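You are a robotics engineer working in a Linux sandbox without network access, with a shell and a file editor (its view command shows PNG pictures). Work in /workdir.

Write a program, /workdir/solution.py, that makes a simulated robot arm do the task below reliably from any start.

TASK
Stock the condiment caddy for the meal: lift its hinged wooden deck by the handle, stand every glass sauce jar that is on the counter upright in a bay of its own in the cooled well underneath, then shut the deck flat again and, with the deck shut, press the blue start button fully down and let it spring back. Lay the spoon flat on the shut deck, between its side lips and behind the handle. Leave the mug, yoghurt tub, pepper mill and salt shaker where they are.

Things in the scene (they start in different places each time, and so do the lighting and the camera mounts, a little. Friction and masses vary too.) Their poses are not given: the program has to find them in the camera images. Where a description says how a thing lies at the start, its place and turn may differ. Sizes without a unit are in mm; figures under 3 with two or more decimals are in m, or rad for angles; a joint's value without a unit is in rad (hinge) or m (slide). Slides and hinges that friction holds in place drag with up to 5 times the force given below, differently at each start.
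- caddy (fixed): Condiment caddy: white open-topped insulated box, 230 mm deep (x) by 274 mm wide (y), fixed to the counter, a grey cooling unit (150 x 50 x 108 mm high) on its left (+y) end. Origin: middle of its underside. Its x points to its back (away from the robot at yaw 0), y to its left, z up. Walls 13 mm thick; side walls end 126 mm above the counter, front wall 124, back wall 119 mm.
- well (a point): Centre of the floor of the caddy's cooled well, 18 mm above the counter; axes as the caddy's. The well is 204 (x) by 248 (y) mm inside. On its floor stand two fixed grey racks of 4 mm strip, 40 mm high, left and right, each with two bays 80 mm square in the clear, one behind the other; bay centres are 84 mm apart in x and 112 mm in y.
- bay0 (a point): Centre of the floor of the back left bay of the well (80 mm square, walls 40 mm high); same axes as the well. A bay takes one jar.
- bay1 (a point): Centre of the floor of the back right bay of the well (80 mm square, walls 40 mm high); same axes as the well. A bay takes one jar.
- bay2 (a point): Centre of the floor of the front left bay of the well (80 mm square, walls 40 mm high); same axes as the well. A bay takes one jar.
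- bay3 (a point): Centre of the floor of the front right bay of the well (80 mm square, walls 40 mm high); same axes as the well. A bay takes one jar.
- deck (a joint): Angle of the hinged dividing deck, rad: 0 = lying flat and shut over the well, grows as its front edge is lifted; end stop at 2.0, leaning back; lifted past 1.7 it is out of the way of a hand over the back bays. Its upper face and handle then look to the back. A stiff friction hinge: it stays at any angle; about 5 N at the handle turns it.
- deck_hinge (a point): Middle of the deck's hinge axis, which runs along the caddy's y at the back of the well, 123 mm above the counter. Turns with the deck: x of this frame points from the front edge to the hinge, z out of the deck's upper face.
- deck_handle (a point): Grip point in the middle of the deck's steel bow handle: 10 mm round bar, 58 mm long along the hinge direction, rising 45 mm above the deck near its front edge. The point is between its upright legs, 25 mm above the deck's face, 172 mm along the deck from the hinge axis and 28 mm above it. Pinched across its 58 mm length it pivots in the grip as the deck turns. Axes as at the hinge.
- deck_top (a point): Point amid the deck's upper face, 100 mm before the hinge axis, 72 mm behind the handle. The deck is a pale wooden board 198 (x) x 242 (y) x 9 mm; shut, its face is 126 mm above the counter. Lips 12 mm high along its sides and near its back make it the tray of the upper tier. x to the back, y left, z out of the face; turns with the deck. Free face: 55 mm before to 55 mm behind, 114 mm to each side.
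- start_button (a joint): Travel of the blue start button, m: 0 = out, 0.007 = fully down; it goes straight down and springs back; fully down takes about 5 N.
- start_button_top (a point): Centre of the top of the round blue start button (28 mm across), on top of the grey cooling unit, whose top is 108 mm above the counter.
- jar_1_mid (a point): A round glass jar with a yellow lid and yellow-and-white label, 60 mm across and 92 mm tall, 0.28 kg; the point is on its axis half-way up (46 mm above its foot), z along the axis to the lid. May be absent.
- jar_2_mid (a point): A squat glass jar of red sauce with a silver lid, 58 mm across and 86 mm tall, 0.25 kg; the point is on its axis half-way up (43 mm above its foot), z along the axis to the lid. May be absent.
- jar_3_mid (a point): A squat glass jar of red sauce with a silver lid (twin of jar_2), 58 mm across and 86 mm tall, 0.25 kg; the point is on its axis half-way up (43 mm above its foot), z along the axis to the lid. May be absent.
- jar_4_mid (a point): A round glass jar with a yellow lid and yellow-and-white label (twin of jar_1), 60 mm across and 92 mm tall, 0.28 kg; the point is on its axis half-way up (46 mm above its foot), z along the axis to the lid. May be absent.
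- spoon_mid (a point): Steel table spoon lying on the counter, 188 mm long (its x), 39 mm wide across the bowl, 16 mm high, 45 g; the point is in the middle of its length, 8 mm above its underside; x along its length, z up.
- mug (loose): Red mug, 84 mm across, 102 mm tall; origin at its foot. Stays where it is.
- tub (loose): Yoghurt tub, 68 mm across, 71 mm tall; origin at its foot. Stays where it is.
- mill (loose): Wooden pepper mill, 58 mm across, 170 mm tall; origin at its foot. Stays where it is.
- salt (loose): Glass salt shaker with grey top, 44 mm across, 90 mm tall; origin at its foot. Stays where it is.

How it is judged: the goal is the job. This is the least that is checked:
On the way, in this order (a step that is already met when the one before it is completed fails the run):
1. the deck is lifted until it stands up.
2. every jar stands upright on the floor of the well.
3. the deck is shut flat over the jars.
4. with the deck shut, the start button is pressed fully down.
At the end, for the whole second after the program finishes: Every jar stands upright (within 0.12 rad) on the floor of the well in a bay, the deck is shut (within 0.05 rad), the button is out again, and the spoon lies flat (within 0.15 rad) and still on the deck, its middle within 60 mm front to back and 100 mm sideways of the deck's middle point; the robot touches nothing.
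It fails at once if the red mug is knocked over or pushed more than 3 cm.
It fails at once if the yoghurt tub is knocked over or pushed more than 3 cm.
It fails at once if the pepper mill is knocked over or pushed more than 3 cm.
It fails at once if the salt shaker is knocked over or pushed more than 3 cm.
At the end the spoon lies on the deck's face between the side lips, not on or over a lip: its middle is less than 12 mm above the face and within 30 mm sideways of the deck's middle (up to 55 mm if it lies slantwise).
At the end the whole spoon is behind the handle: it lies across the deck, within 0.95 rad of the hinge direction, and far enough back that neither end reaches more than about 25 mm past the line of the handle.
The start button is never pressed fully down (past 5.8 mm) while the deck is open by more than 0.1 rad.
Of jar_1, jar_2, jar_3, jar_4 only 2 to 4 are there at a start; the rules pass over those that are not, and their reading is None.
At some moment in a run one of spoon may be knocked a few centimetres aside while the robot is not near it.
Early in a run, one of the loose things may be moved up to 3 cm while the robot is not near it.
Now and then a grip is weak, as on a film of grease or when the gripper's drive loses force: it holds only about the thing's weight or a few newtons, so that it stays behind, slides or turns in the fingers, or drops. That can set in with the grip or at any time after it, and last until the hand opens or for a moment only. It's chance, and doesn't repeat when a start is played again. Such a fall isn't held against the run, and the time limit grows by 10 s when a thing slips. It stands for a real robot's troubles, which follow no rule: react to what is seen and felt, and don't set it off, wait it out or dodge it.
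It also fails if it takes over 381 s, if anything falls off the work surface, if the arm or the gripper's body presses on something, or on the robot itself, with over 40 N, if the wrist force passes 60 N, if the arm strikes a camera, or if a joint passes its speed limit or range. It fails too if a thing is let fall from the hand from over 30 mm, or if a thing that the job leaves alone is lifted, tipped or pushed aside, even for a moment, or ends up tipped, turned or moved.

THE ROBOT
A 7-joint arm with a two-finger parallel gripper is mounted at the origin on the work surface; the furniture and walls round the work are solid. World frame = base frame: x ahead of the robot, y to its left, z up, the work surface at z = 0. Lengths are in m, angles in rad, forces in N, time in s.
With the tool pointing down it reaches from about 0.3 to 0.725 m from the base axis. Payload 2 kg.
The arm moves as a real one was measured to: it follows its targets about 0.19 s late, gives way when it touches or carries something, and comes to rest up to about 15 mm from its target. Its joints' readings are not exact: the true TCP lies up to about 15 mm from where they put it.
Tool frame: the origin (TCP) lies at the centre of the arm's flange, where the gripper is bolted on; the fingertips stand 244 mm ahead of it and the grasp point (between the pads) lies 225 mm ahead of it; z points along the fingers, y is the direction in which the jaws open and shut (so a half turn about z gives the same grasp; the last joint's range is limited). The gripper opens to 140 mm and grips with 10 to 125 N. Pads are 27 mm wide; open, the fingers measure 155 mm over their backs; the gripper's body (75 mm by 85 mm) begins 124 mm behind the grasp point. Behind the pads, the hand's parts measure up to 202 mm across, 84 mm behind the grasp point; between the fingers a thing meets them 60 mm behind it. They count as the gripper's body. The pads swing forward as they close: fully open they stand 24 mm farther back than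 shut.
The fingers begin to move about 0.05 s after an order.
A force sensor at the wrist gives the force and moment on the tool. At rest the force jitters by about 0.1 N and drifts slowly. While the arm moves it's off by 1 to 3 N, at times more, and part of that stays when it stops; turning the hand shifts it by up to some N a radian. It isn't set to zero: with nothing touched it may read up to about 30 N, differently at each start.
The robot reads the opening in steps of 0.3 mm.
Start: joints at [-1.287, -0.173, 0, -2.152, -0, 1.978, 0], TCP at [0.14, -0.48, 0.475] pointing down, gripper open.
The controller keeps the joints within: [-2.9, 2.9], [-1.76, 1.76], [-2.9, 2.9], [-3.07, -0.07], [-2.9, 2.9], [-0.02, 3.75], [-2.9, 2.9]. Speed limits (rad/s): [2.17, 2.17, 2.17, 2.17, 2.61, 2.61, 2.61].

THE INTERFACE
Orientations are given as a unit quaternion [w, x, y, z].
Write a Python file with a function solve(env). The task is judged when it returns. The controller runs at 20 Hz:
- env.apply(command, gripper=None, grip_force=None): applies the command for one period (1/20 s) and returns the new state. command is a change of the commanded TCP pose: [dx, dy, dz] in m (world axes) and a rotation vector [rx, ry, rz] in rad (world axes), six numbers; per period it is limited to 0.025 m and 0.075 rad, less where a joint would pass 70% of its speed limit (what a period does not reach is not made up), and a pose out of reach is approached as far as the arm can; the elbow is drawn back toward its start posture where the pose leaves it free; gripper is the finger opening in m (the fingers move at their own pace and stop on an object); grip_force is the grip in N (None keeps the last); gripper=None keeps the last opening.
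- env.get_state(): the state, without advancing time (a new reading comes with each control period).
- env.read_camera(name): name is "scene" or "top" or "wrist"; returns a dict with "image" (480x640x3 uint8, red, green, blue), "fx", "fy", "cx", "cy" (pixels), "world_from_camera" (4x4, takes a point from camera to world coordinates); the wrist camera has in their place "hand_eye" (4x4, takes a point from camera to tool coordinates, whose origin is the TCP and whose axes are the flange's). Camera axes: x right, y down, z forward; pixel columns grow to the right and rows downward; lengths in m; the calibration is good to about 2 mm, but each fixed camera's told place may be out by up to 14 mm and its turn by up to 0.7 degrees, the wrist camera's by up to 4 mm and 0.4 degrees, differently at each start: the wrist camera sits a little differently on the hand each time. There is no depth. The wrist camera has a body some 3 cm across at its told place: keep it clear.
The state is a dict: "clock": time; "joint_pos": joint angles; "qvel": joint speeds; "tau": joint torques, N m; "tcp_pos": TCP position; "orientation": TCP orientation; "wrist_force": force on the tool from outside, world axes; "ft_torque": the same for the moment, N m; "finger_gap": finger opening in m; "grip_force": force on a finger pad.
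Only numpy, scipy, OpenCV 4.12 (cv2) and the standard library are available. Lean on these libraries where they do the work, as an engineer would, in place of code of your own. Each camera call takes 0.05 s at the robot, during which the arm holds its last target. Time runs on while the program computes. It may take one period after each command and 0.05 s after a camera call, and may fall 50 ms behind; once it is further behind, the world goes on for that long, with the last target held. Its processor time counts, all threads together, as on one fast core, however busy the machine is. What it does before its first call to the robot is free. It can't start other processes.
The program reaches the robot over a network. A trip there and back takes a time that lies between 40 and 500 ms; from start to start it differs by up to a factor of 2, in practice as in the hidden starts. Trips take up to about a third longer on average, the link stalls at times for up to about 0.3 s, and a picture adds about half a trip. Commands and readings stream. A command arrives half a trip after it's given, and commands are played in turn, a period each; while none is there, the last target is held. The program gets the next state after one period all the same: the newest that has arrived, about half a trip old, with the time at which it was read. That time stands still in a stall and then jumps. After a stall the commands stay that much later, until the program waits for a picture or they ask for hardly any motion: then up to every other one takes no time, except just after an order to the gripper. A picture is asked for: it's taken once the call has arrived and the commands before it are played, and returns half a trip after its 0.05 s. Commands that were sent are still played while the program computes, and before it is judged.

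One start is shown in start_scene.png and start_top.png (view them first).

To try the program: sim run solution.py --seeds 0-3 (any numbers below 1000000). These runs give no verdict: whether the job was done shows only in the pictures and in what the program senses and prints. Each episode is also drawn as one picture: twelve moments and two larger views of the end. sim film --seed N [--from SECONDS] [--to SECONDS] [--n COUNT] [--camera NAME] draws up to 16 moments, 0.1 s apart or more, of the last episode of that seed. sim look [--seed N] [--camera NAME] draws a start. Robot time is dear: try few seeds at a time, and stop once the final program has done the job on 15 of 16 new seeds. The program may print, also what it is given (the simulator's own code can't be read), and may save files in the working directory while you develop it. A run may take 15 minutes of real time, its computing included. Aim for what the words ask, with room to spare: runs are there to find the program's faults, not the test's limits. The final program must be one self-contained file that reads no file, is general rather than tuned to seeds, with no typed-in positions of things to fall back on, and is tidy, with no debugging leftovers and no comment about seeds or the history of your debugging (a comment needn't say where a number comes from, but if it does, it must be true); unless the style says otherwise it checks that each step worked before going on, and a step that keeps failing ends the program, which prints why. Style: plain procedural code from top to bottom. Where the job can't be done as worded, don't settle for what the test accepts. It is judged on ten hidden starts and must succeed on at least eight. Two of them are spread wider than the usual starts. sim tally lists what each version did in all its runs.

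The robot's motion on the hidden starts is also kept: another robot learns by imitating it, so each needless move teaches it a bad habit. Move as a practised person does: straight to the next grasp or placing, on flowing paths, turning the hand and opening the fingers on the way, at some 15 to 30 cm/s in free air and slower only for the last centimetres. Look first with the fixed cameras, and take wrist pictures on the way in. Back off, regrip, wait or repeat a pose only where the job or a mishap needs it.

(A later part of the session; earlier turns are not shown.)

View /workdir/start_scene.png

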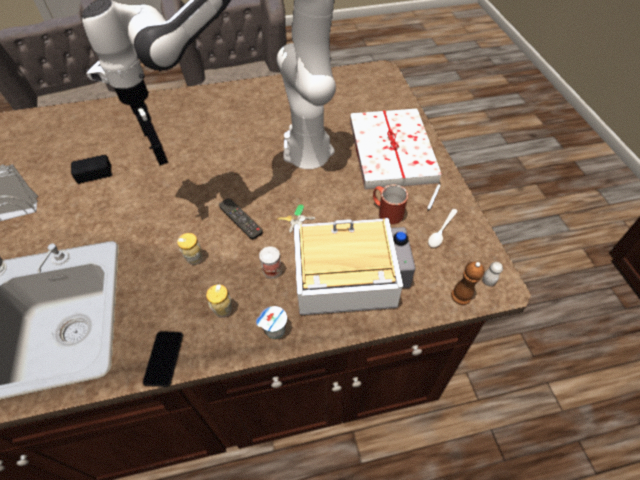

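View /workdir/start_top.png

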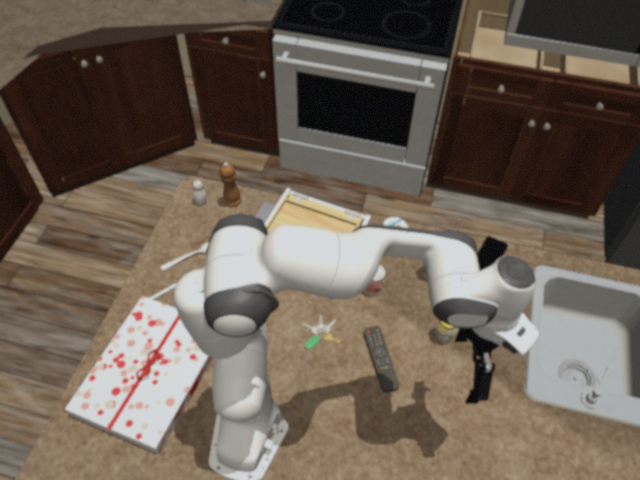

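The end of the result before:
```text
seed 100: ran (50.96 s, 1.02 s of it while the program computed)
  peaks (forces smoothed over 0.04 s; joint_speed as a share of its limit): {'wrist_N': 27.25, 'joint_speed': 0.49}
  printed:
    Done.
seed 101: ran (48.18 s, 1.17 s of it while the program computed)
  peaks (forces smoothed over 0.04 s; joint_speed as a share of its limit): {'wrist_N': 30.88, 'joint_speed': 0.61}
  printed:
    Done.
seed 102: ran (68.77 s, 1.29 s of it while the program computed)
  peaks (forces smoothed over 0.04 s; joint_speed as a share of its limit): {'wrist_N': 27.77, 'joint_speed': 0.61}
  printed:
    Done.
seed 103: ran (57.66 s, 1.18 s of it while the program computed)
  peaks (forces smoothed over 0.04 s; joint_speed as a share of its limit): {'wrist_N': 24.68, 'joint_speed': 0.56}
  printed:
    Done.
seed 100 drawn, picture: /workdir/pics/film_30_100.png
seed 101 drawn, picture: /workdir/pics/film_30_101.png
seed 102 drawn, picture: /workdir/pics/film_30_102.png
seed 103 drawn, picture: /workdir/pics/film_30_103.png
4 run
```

```bash
cd /workdir; cat > ends.py <<'E'
import cv2,sys,numpy as np,glob
rows=[]
for s in sys.argv[1:]:
    f=sorted(glob.glob(f'pics/film_*_{s}.png'),key=lambda p:int(p.split('_')[1]))[-1];im=cv2.imread(f)
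    r=np.hstack([np.vstack([im[:225,:300],im[450:675,900:]]),np.vstack([im[225:450,600:900],im[225:450,900:]]),im[675:]]);cv2.putText(r,s,(610,60),0,1.2,(0,255,0),2);rows.append(r)
cv2.imwrite('m.png',np.vstack(rows))
E
python3 ends.py 100 101 102 103
```

View /workdir/m.png

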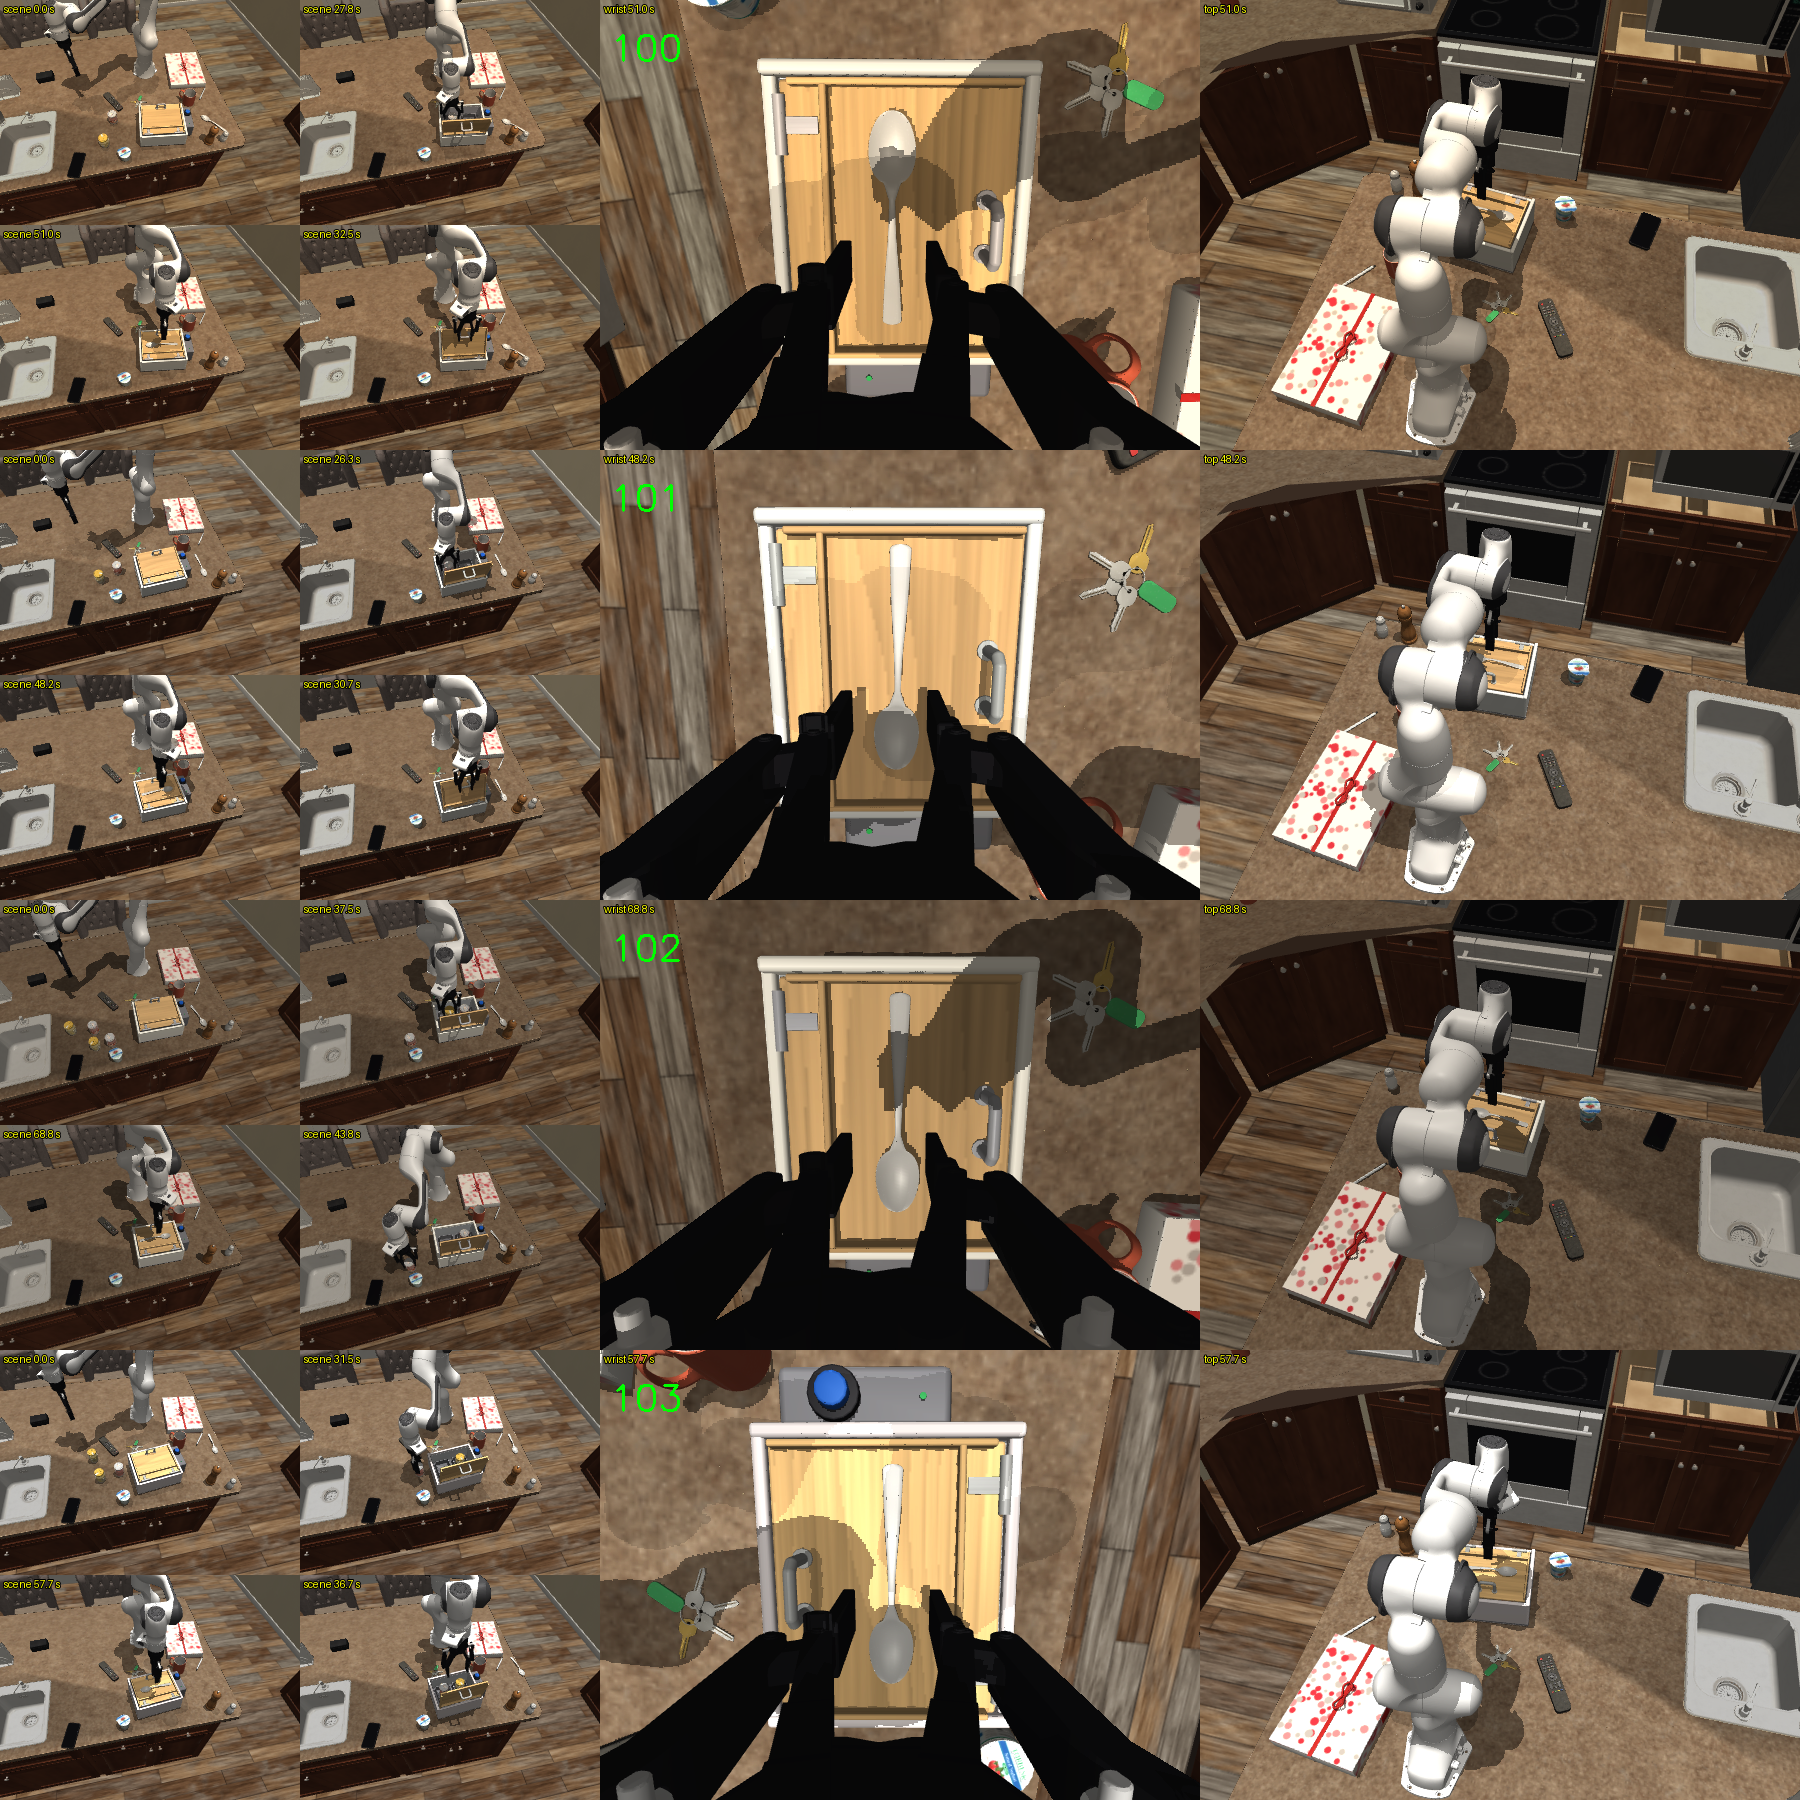

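```bash
cd /workdir; sim run solution.py --seeds 104-107 | grep -v drawn; python3 ends.py 104 105 106 107
```

View /workdir/m.png

```text
seed 104: ran (51.03 s, 1.15 s of it while the program computed)
  peaks (forces smoothed over 0.04 s; joint_speed as a share of its limit): {'wrist_N': 26.38, 'joint_speed': 0.49}
  printed:
    Done.
seed 105: ran (57.9 s, 1.14 s of it while the program computed)
  peaks (forces smoothed over 0.04 s; joint_speed as a share of its limit): {'wrist_N': 23.59, 'joint_speed': 0.49}
  printed:
    Done.
seed 106: ran (50.4 s, 1.09 s of it while the program computed)
  peaks (forces smoothed over 0.04 s; joint_speed as a share of its limit): {'wrist_N': 29.94, 'joint_speed': 0.49}
  printed:
    Done.
seed 107: ran (49.68 s, 1.08 s of it while the program computed)
  peaks (forces smoothed over 0.04 s; joint_speed as a share of its limit): {'wrist_N': 26.03, 'joint_speed': 0.5}
  printed:
    Done.
4 run
```

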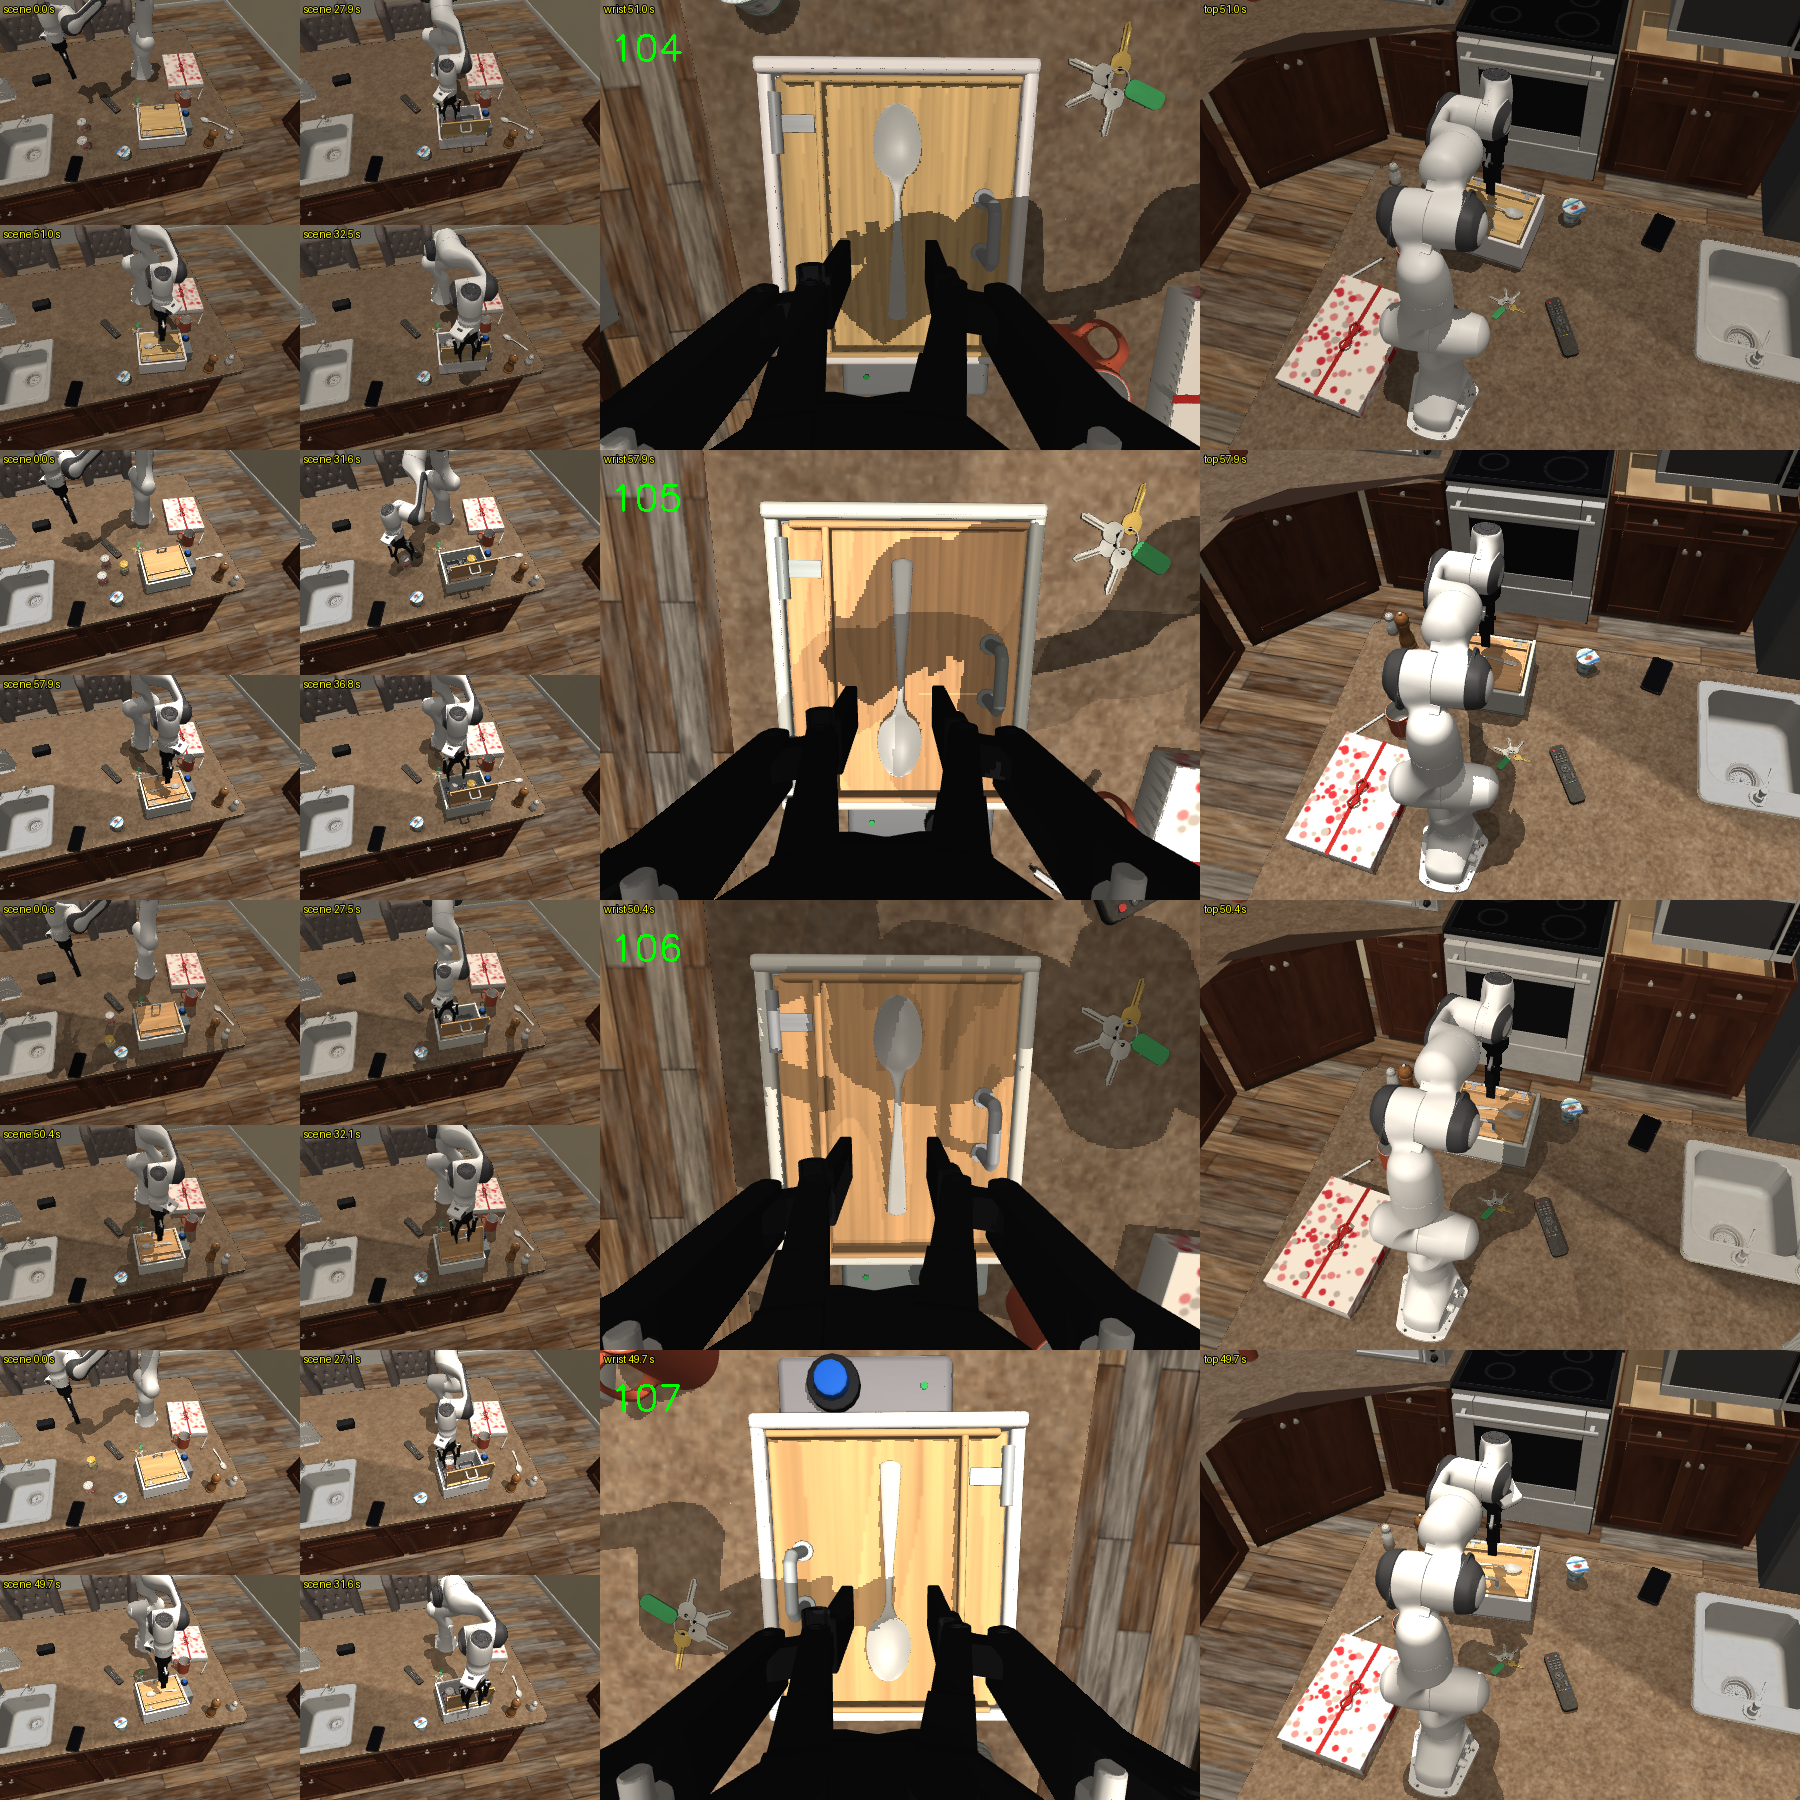

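```bash
cd /workdir; sim run solution.py --seeds 108-111 | grep -v drawn; python3 ends.py 108 109 110 111
```

View /workdir/m.png

```text
seed 108: ran (47.49 s, 1.02 s of it while the program computed)
  peaks (forces smoothed over 0.04 s; joint_speed as a share of its limit): {'wrist_N': 26.25, 'joint_speed': 0.59}
  printed:
    Done.
seed 109: ran (66.87 s, 1.23 s of it while the program computed)
  peaks (forces smoothed over 0.04 s; joint_speed as a share of its limit): {'wrist_N': 25.14, 'joint_speed': 0.49}
  printed:
    Done.
seed 110: ran (66.12 s, 1.23 s of it while the program computed)
  peaks (forces smoothed over 0.04 s; joint_speed as a share of its limit): {'wrist_N': 26.22, 'joint_speed': 0.64}
  printed:
    Done.
seed 111: ran (58.87 s, 1.23 s of it while the program computed)
  peaks (forces smoothed over 0.04 s; joint_speed as a share of its limit): {'wrist_N': 28.68, 'joint_speed': 0.59}
  printed:
    Done.
4 run
```

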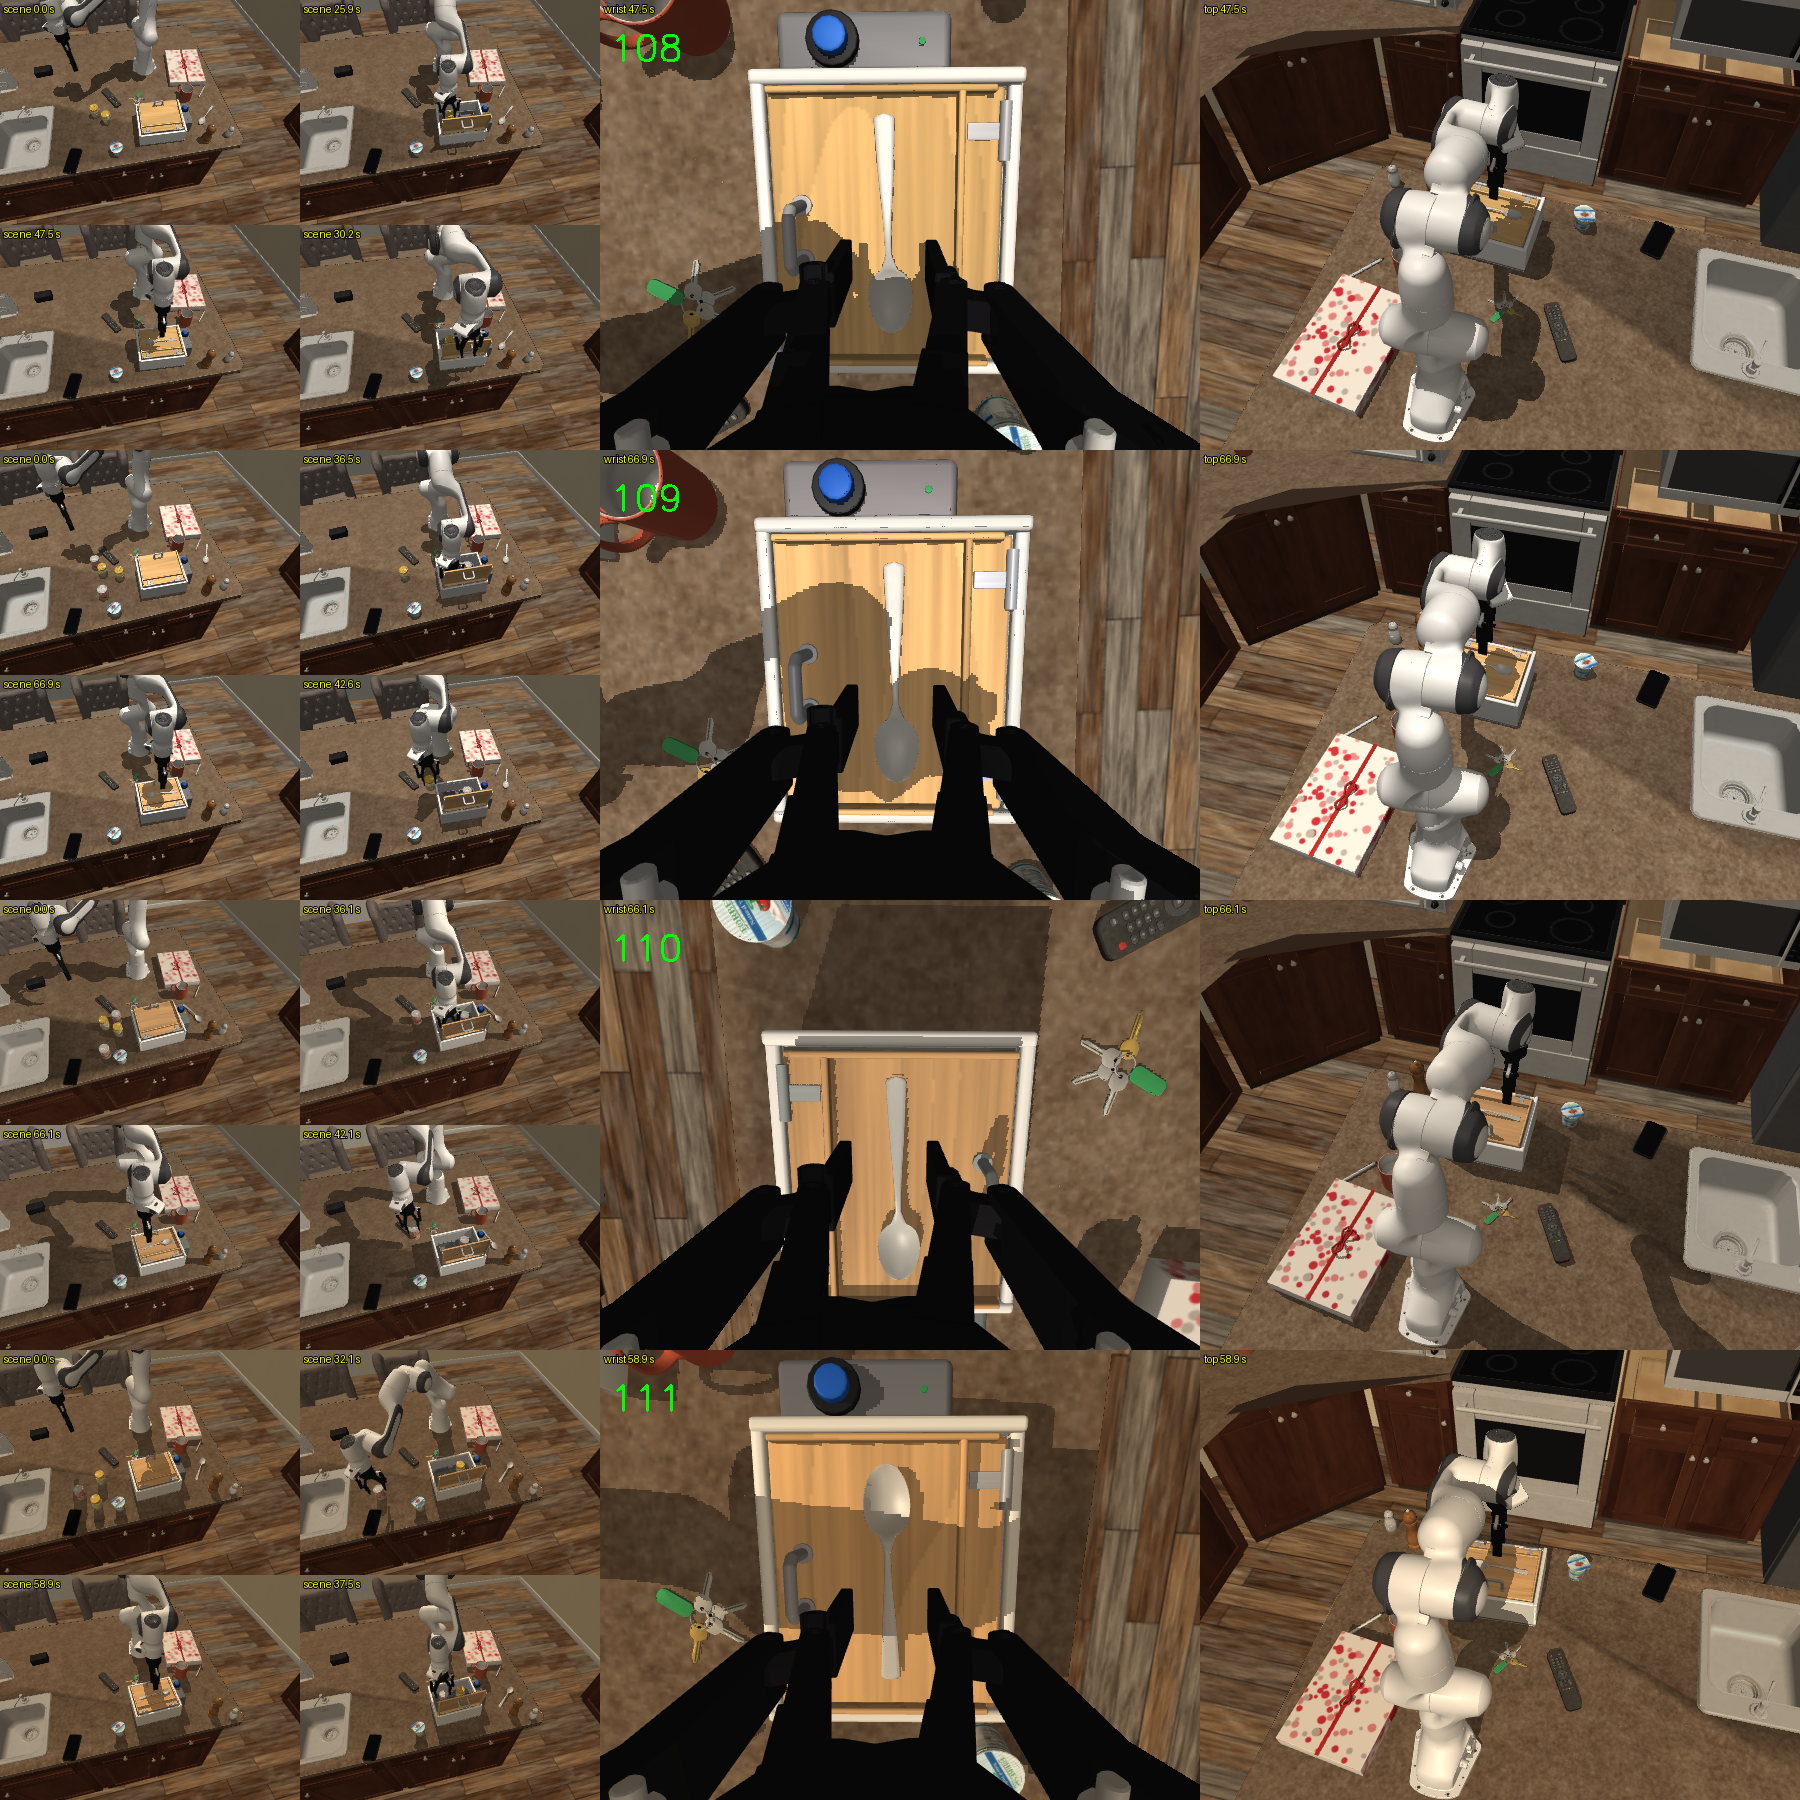

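```bash
cd /workdir; sim run solution.py --seeds 112-115 | grep -v drawn; python3 ends.py 112 113 114 115; sim tally | tail -5
```

View /workdir/m.png

```text
seed 112: ran (66.37 s, 1.2 s of it while the program computed)
  peaks (forces smoothed over 0.04 s; joint_speed as a share of its limit): {'wrist_N': 24.77, 'joint_speed': 0.59}
  printed:
    Done.
seed 113: ran (65.26 s, 1.37 s of it while the program computed)
  peaks (forces smoothed over 0.04 s; joint_speed as a share of its limit): {'wrist_N': 23.97, 'joint_speed': 0.5}
  printed:
    Done.
seed 114: ran (70.41 s, 1.32 s of it while the program computed)
  peaks (forces smoothed over 0.04 s; joint_speed as a share of its limit): {'wrist_N': 26.88, 'joint_speed': 0.56}
  printed:
    Done.
seed 115: ran (65.78 s, 1.26 s of it while the program computed)
  peaks (forces smoothed over 0.04 s; joint_speed as a share of its limit): {'wrist_N': 25.19, 'joint_speed': 0.49}
  printed:
    Done.
4 run
version 7, dev.py: 4 runs, on seeds 19-22; peak wrist force 36 N, highest fall 0 mm, largest shift of a thing to be left alone 0 mm
version 8, dev.py: 4 runs, on seeds 20-21,26-27; peak wrist force 35 N, highest fall 0 mm, largest shift of a thing to be left alone 0 mm
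version 9, dev.py: 4 runs, on seeds 21,28-30; peak wrist force 33 N, highest fall 0 mm, largest shift of a thing to be left alone 0 mm
version 10, fault.py: 1 runs, on seeds 29; peak wrist force 20 N, highest fall 3 mm, largest shift of a thing to be left alone 0 mm
version 11, solution.py as it stands: 16 runs, on seeds 100-115; peak wrist force 31 N, highest fall 0 mm, largest shift of a thing to be left alone 0 mm
```

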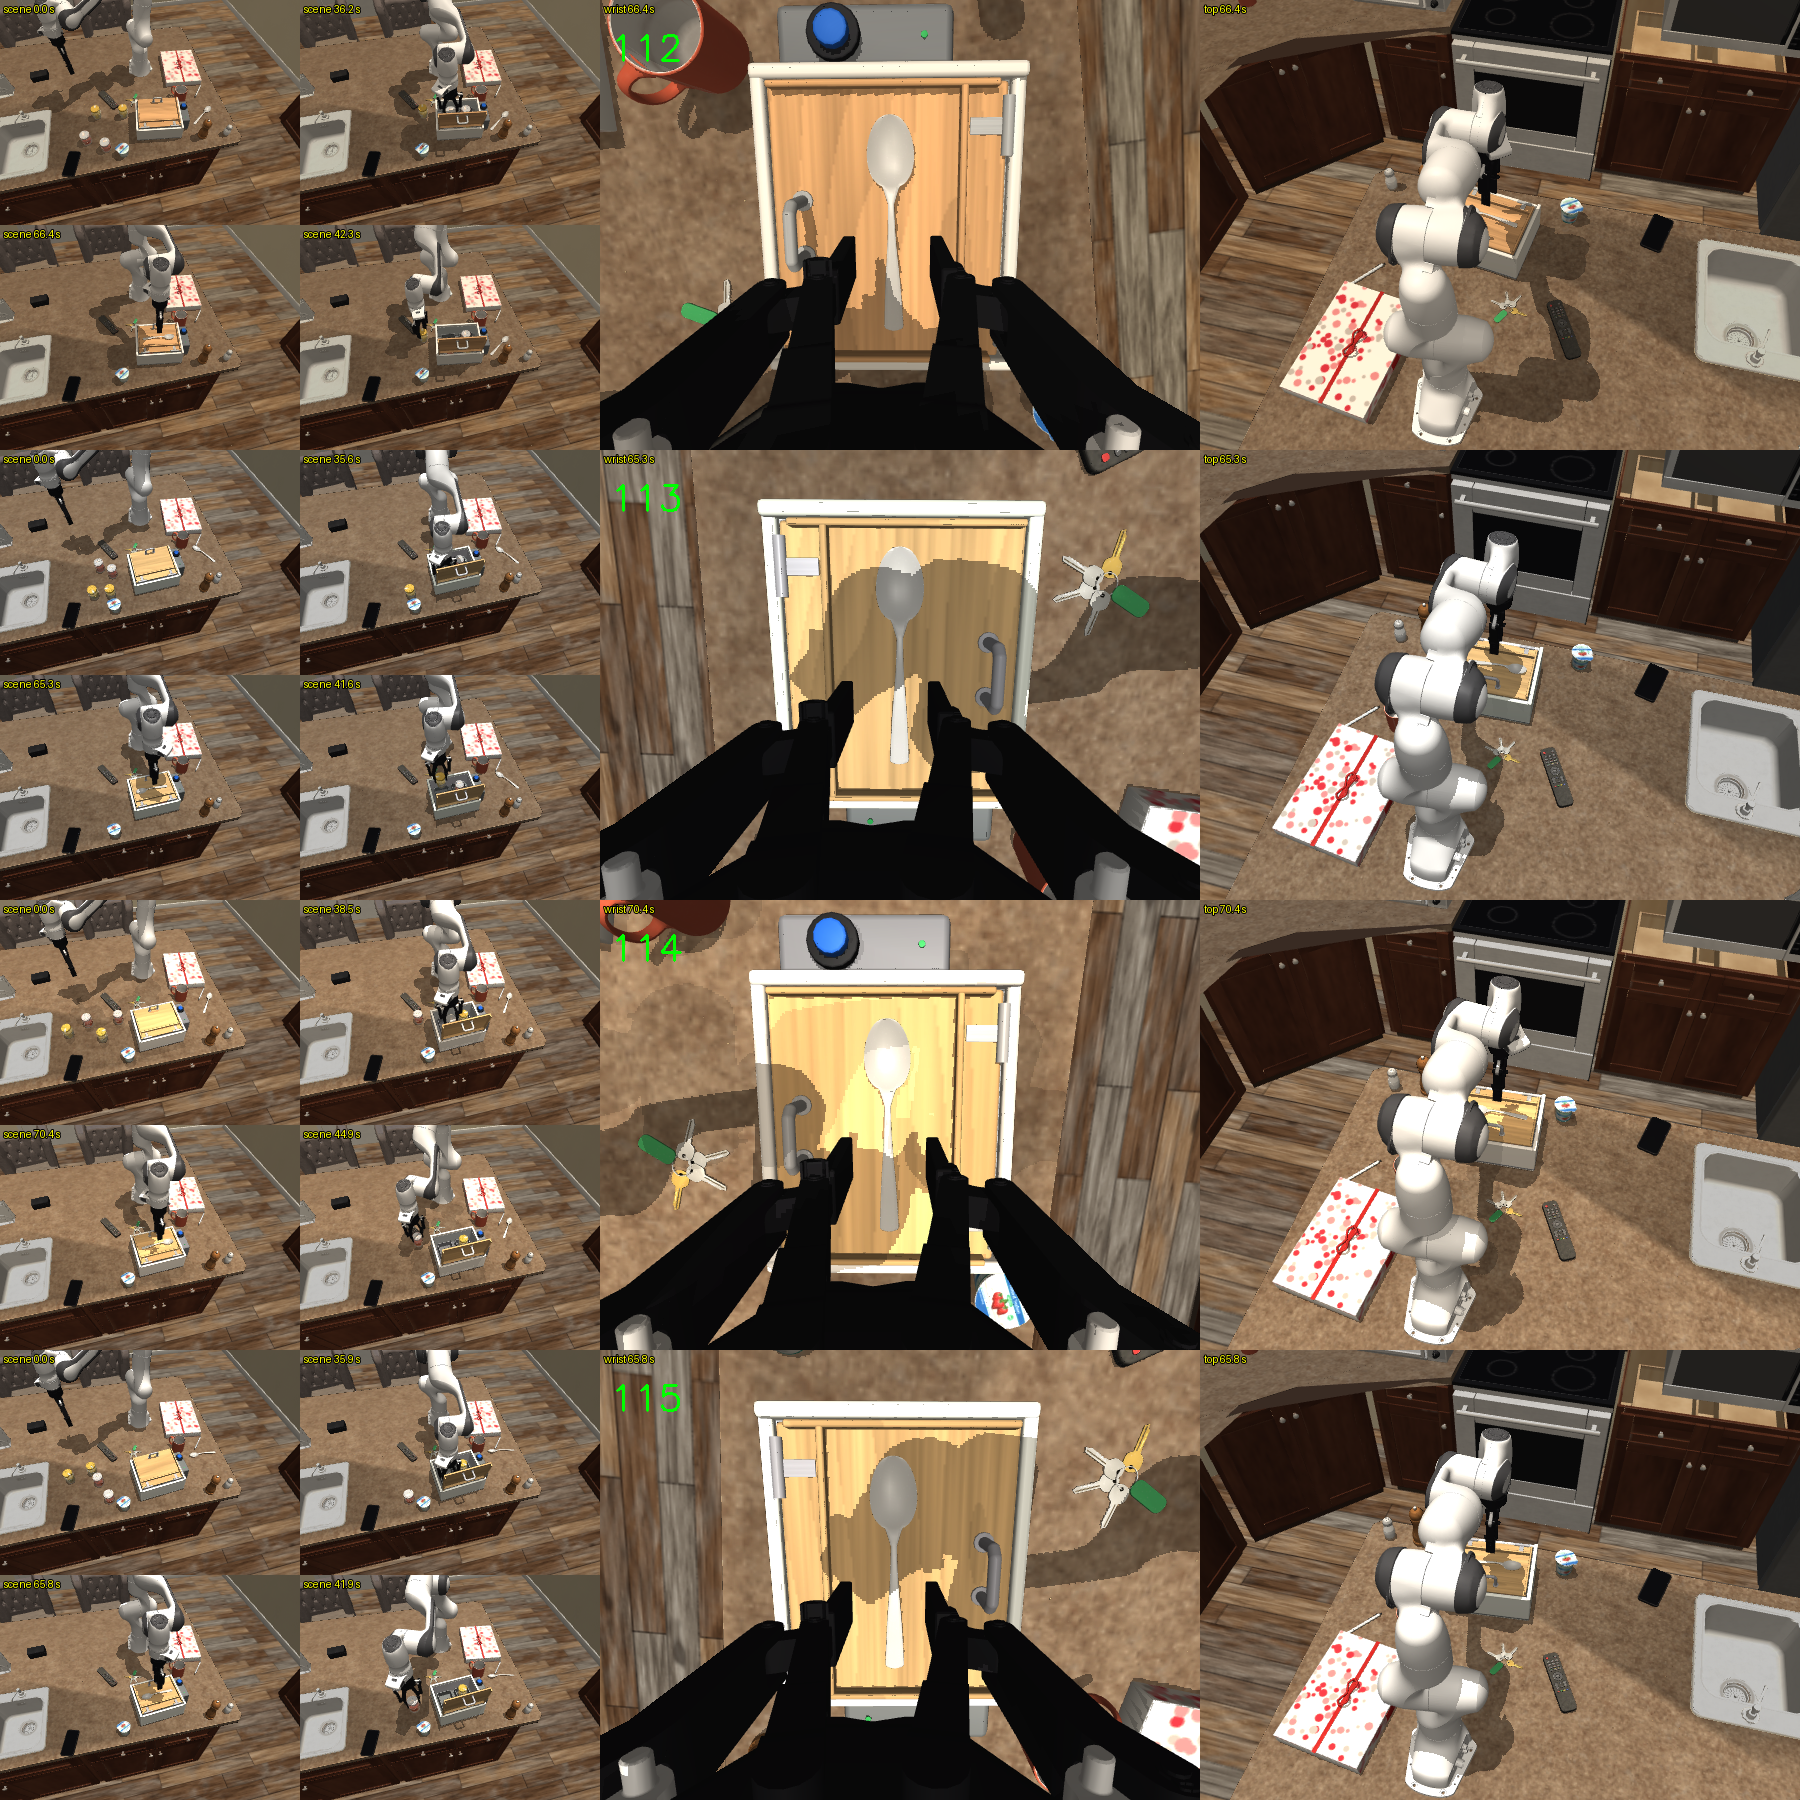

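```bash
cd /workdir; sim film --seed 114 --from 46 --to 59 --n 16 --camera wrist; grep -n -i "seed\|#D\|debug\|open(\|pickle" solution.py; grep -n "#" solution.py | grep -v -- "-----" | cut -c1-150; wc -l solution.py
```

```text
picture: /workdir/pics/part_1_114.png
18:# The caddy, in its own frame.
26:# Loose things: (radius, height).
30:# The spoon's outline: half width against position along it, bowl towards +x.
35:# The robot.
38:FAST, BRISK = 0.28, 0.16  # m/s
39:REACH_AREA = (0.20, 0.80, -0.60, 0.60)  # x and y limits of the counter that is searched
194:        def residuals(p):  # stray edges count for little; the prior counts in full
224:    top = RIM_Z - 0.003  # the rim is rounded
246:    # Turn the caddy about its button until the board lies on board-coloured pixels.
254:        hidden = silhouette(view, [deck_corners(pose, deck_angle(view, pose))], 1)  # it may be ajar
255:    # Blur moves the bright far rim and the dark near foot about a pixel away from the camera.
328:    # A score that multiplies the evidence at several heights needs all of those parts to be there.
420:# A hand pose is [x, y, z, yaw, roll, pitch]. Roll and pitch lean the hand from pointing straight down
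421:# and turn with the yaw, so that a held thing stays level when only the yaw changes.
423:# Which parts of the trim (x, y, z and the three turns) a step may learn.
478:        exit=[], gap=None, grip=None,  # legs and finger orders that wait for the next move
479:        trim=np.zeros(6), rising=0.5, trail=[],  # the offset that makes up for friction, and recent targets
480:        lag=0.42, waits=[], stalled=0.0, backlog=0.0)  # delays between a command and its reading
504:    # The lag varies, so errors tell little while the hand sweeps sideways; the trim is that for going down.
516:    # On the way up, friction bends the arm the other way in its own plane.
532:    # After a stall of the link, commands are played that much later until the hand rests.
590:        fresh = arm.state["clock"] > began + arm.lag + arm.backlog + 0.3  # earlier readings are of the last contact
633:    # A picture takes a trip and a half plus 0.05 s; a command shows in the readings a trip plus 0.22 s later.
659:    # The picture is about half a trip older than the reading that comes with it.
688:    points += [(-0.082, y, -0.205) for y in (-0.022, 0.01)]  # camera
689:    points += [(0.081, 0.04, -0.255), (0.04, 0.081, -0.255)]  # bracket on the last link
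725:    # seen_caddy is where the scene camera puts it; caddy and things are in the arm's coordinates.
760:PIVOT = 0.020  # the pinched handle turns about a point this far up the fingers
762:OPEN_BEARING, SHUT_BEARING = 2.03, 0.2  # of the pinch, seen from the hinge; the deck's angle is about 0.2 less
763:OVER_DECK_Z = 0.355  # fingertips passing over the standing deck
785:    # The arm is springy, so its target has to run ahead of the handle by as much as the hinge drags.
811:    def over(pose, height):  # behind a standing deck, the fingers come and go wide of its top edge
814:    def grasp_pose():  # the pinch creeps outwards as the deck is lifted, so it starts deep
834:    if held and opening:  # the hand's place tells the angle too
862:JAR_HOLD = 0.050  # fingertips above the foot of a held jar
863:HOVER_Z = 0.16  # fingertips of the empty hand over the caddy and the jars
887:    if inner[2] > 0.3:  # over the deck's top edge: stay high until past its side
911:    off = turn_z(grasp[3]).T @ miss(arm)  # the fingers centre the jar only along their closing direction
949:        # The rack would stop it 40 mm early; if it stops later, it has slid in the fingers and is on the floor.
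973:    free = BAYS[:count][::-1] + BAYS[count:]  # the nearest bays, and of those the farthest first
995:        if len(counter_jars(job)) < len(jars):  # it is in the well, or the hand hides it
1009:OVER_MILL_Z = 0.21  # fingertips passing over the tallest thing on the counter
1164 solution.py
```

View /workdir/pics/part_1_114.png

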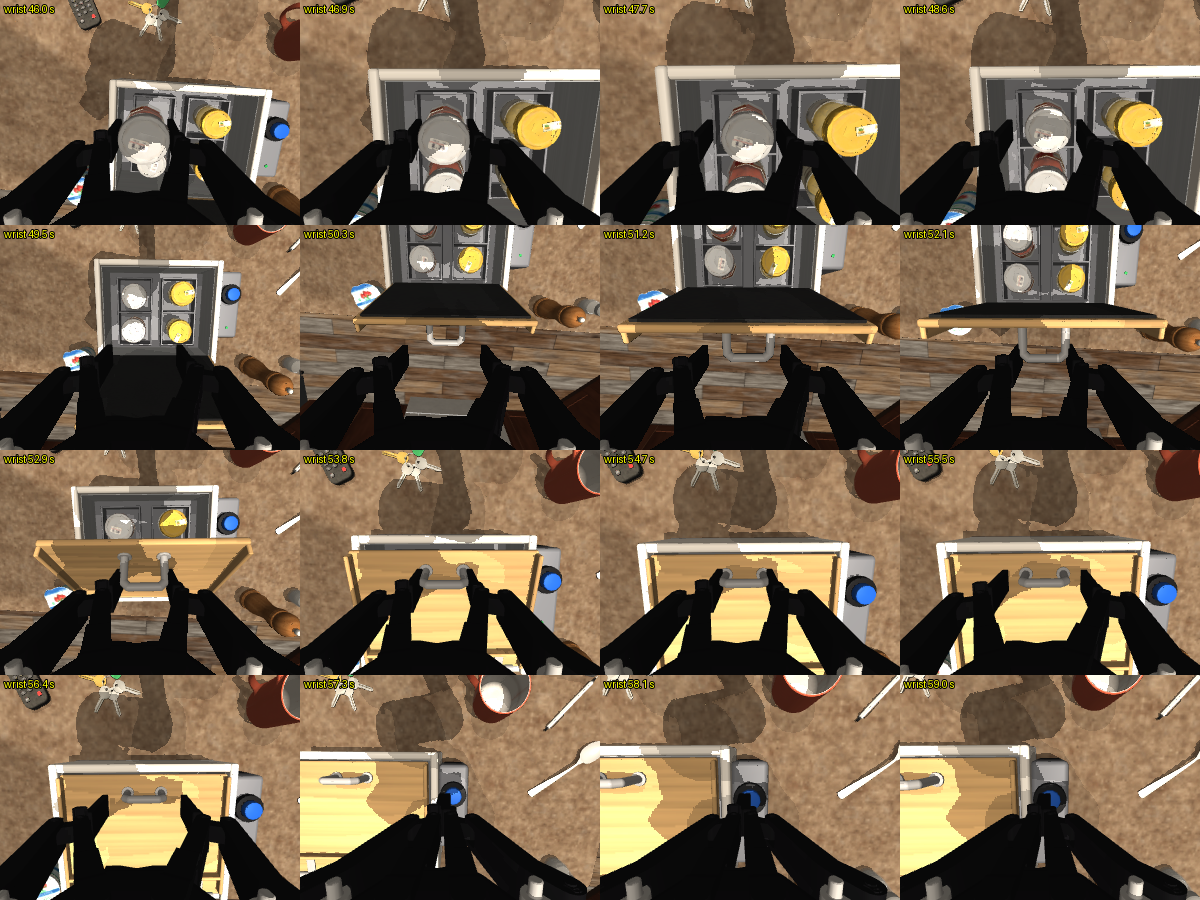

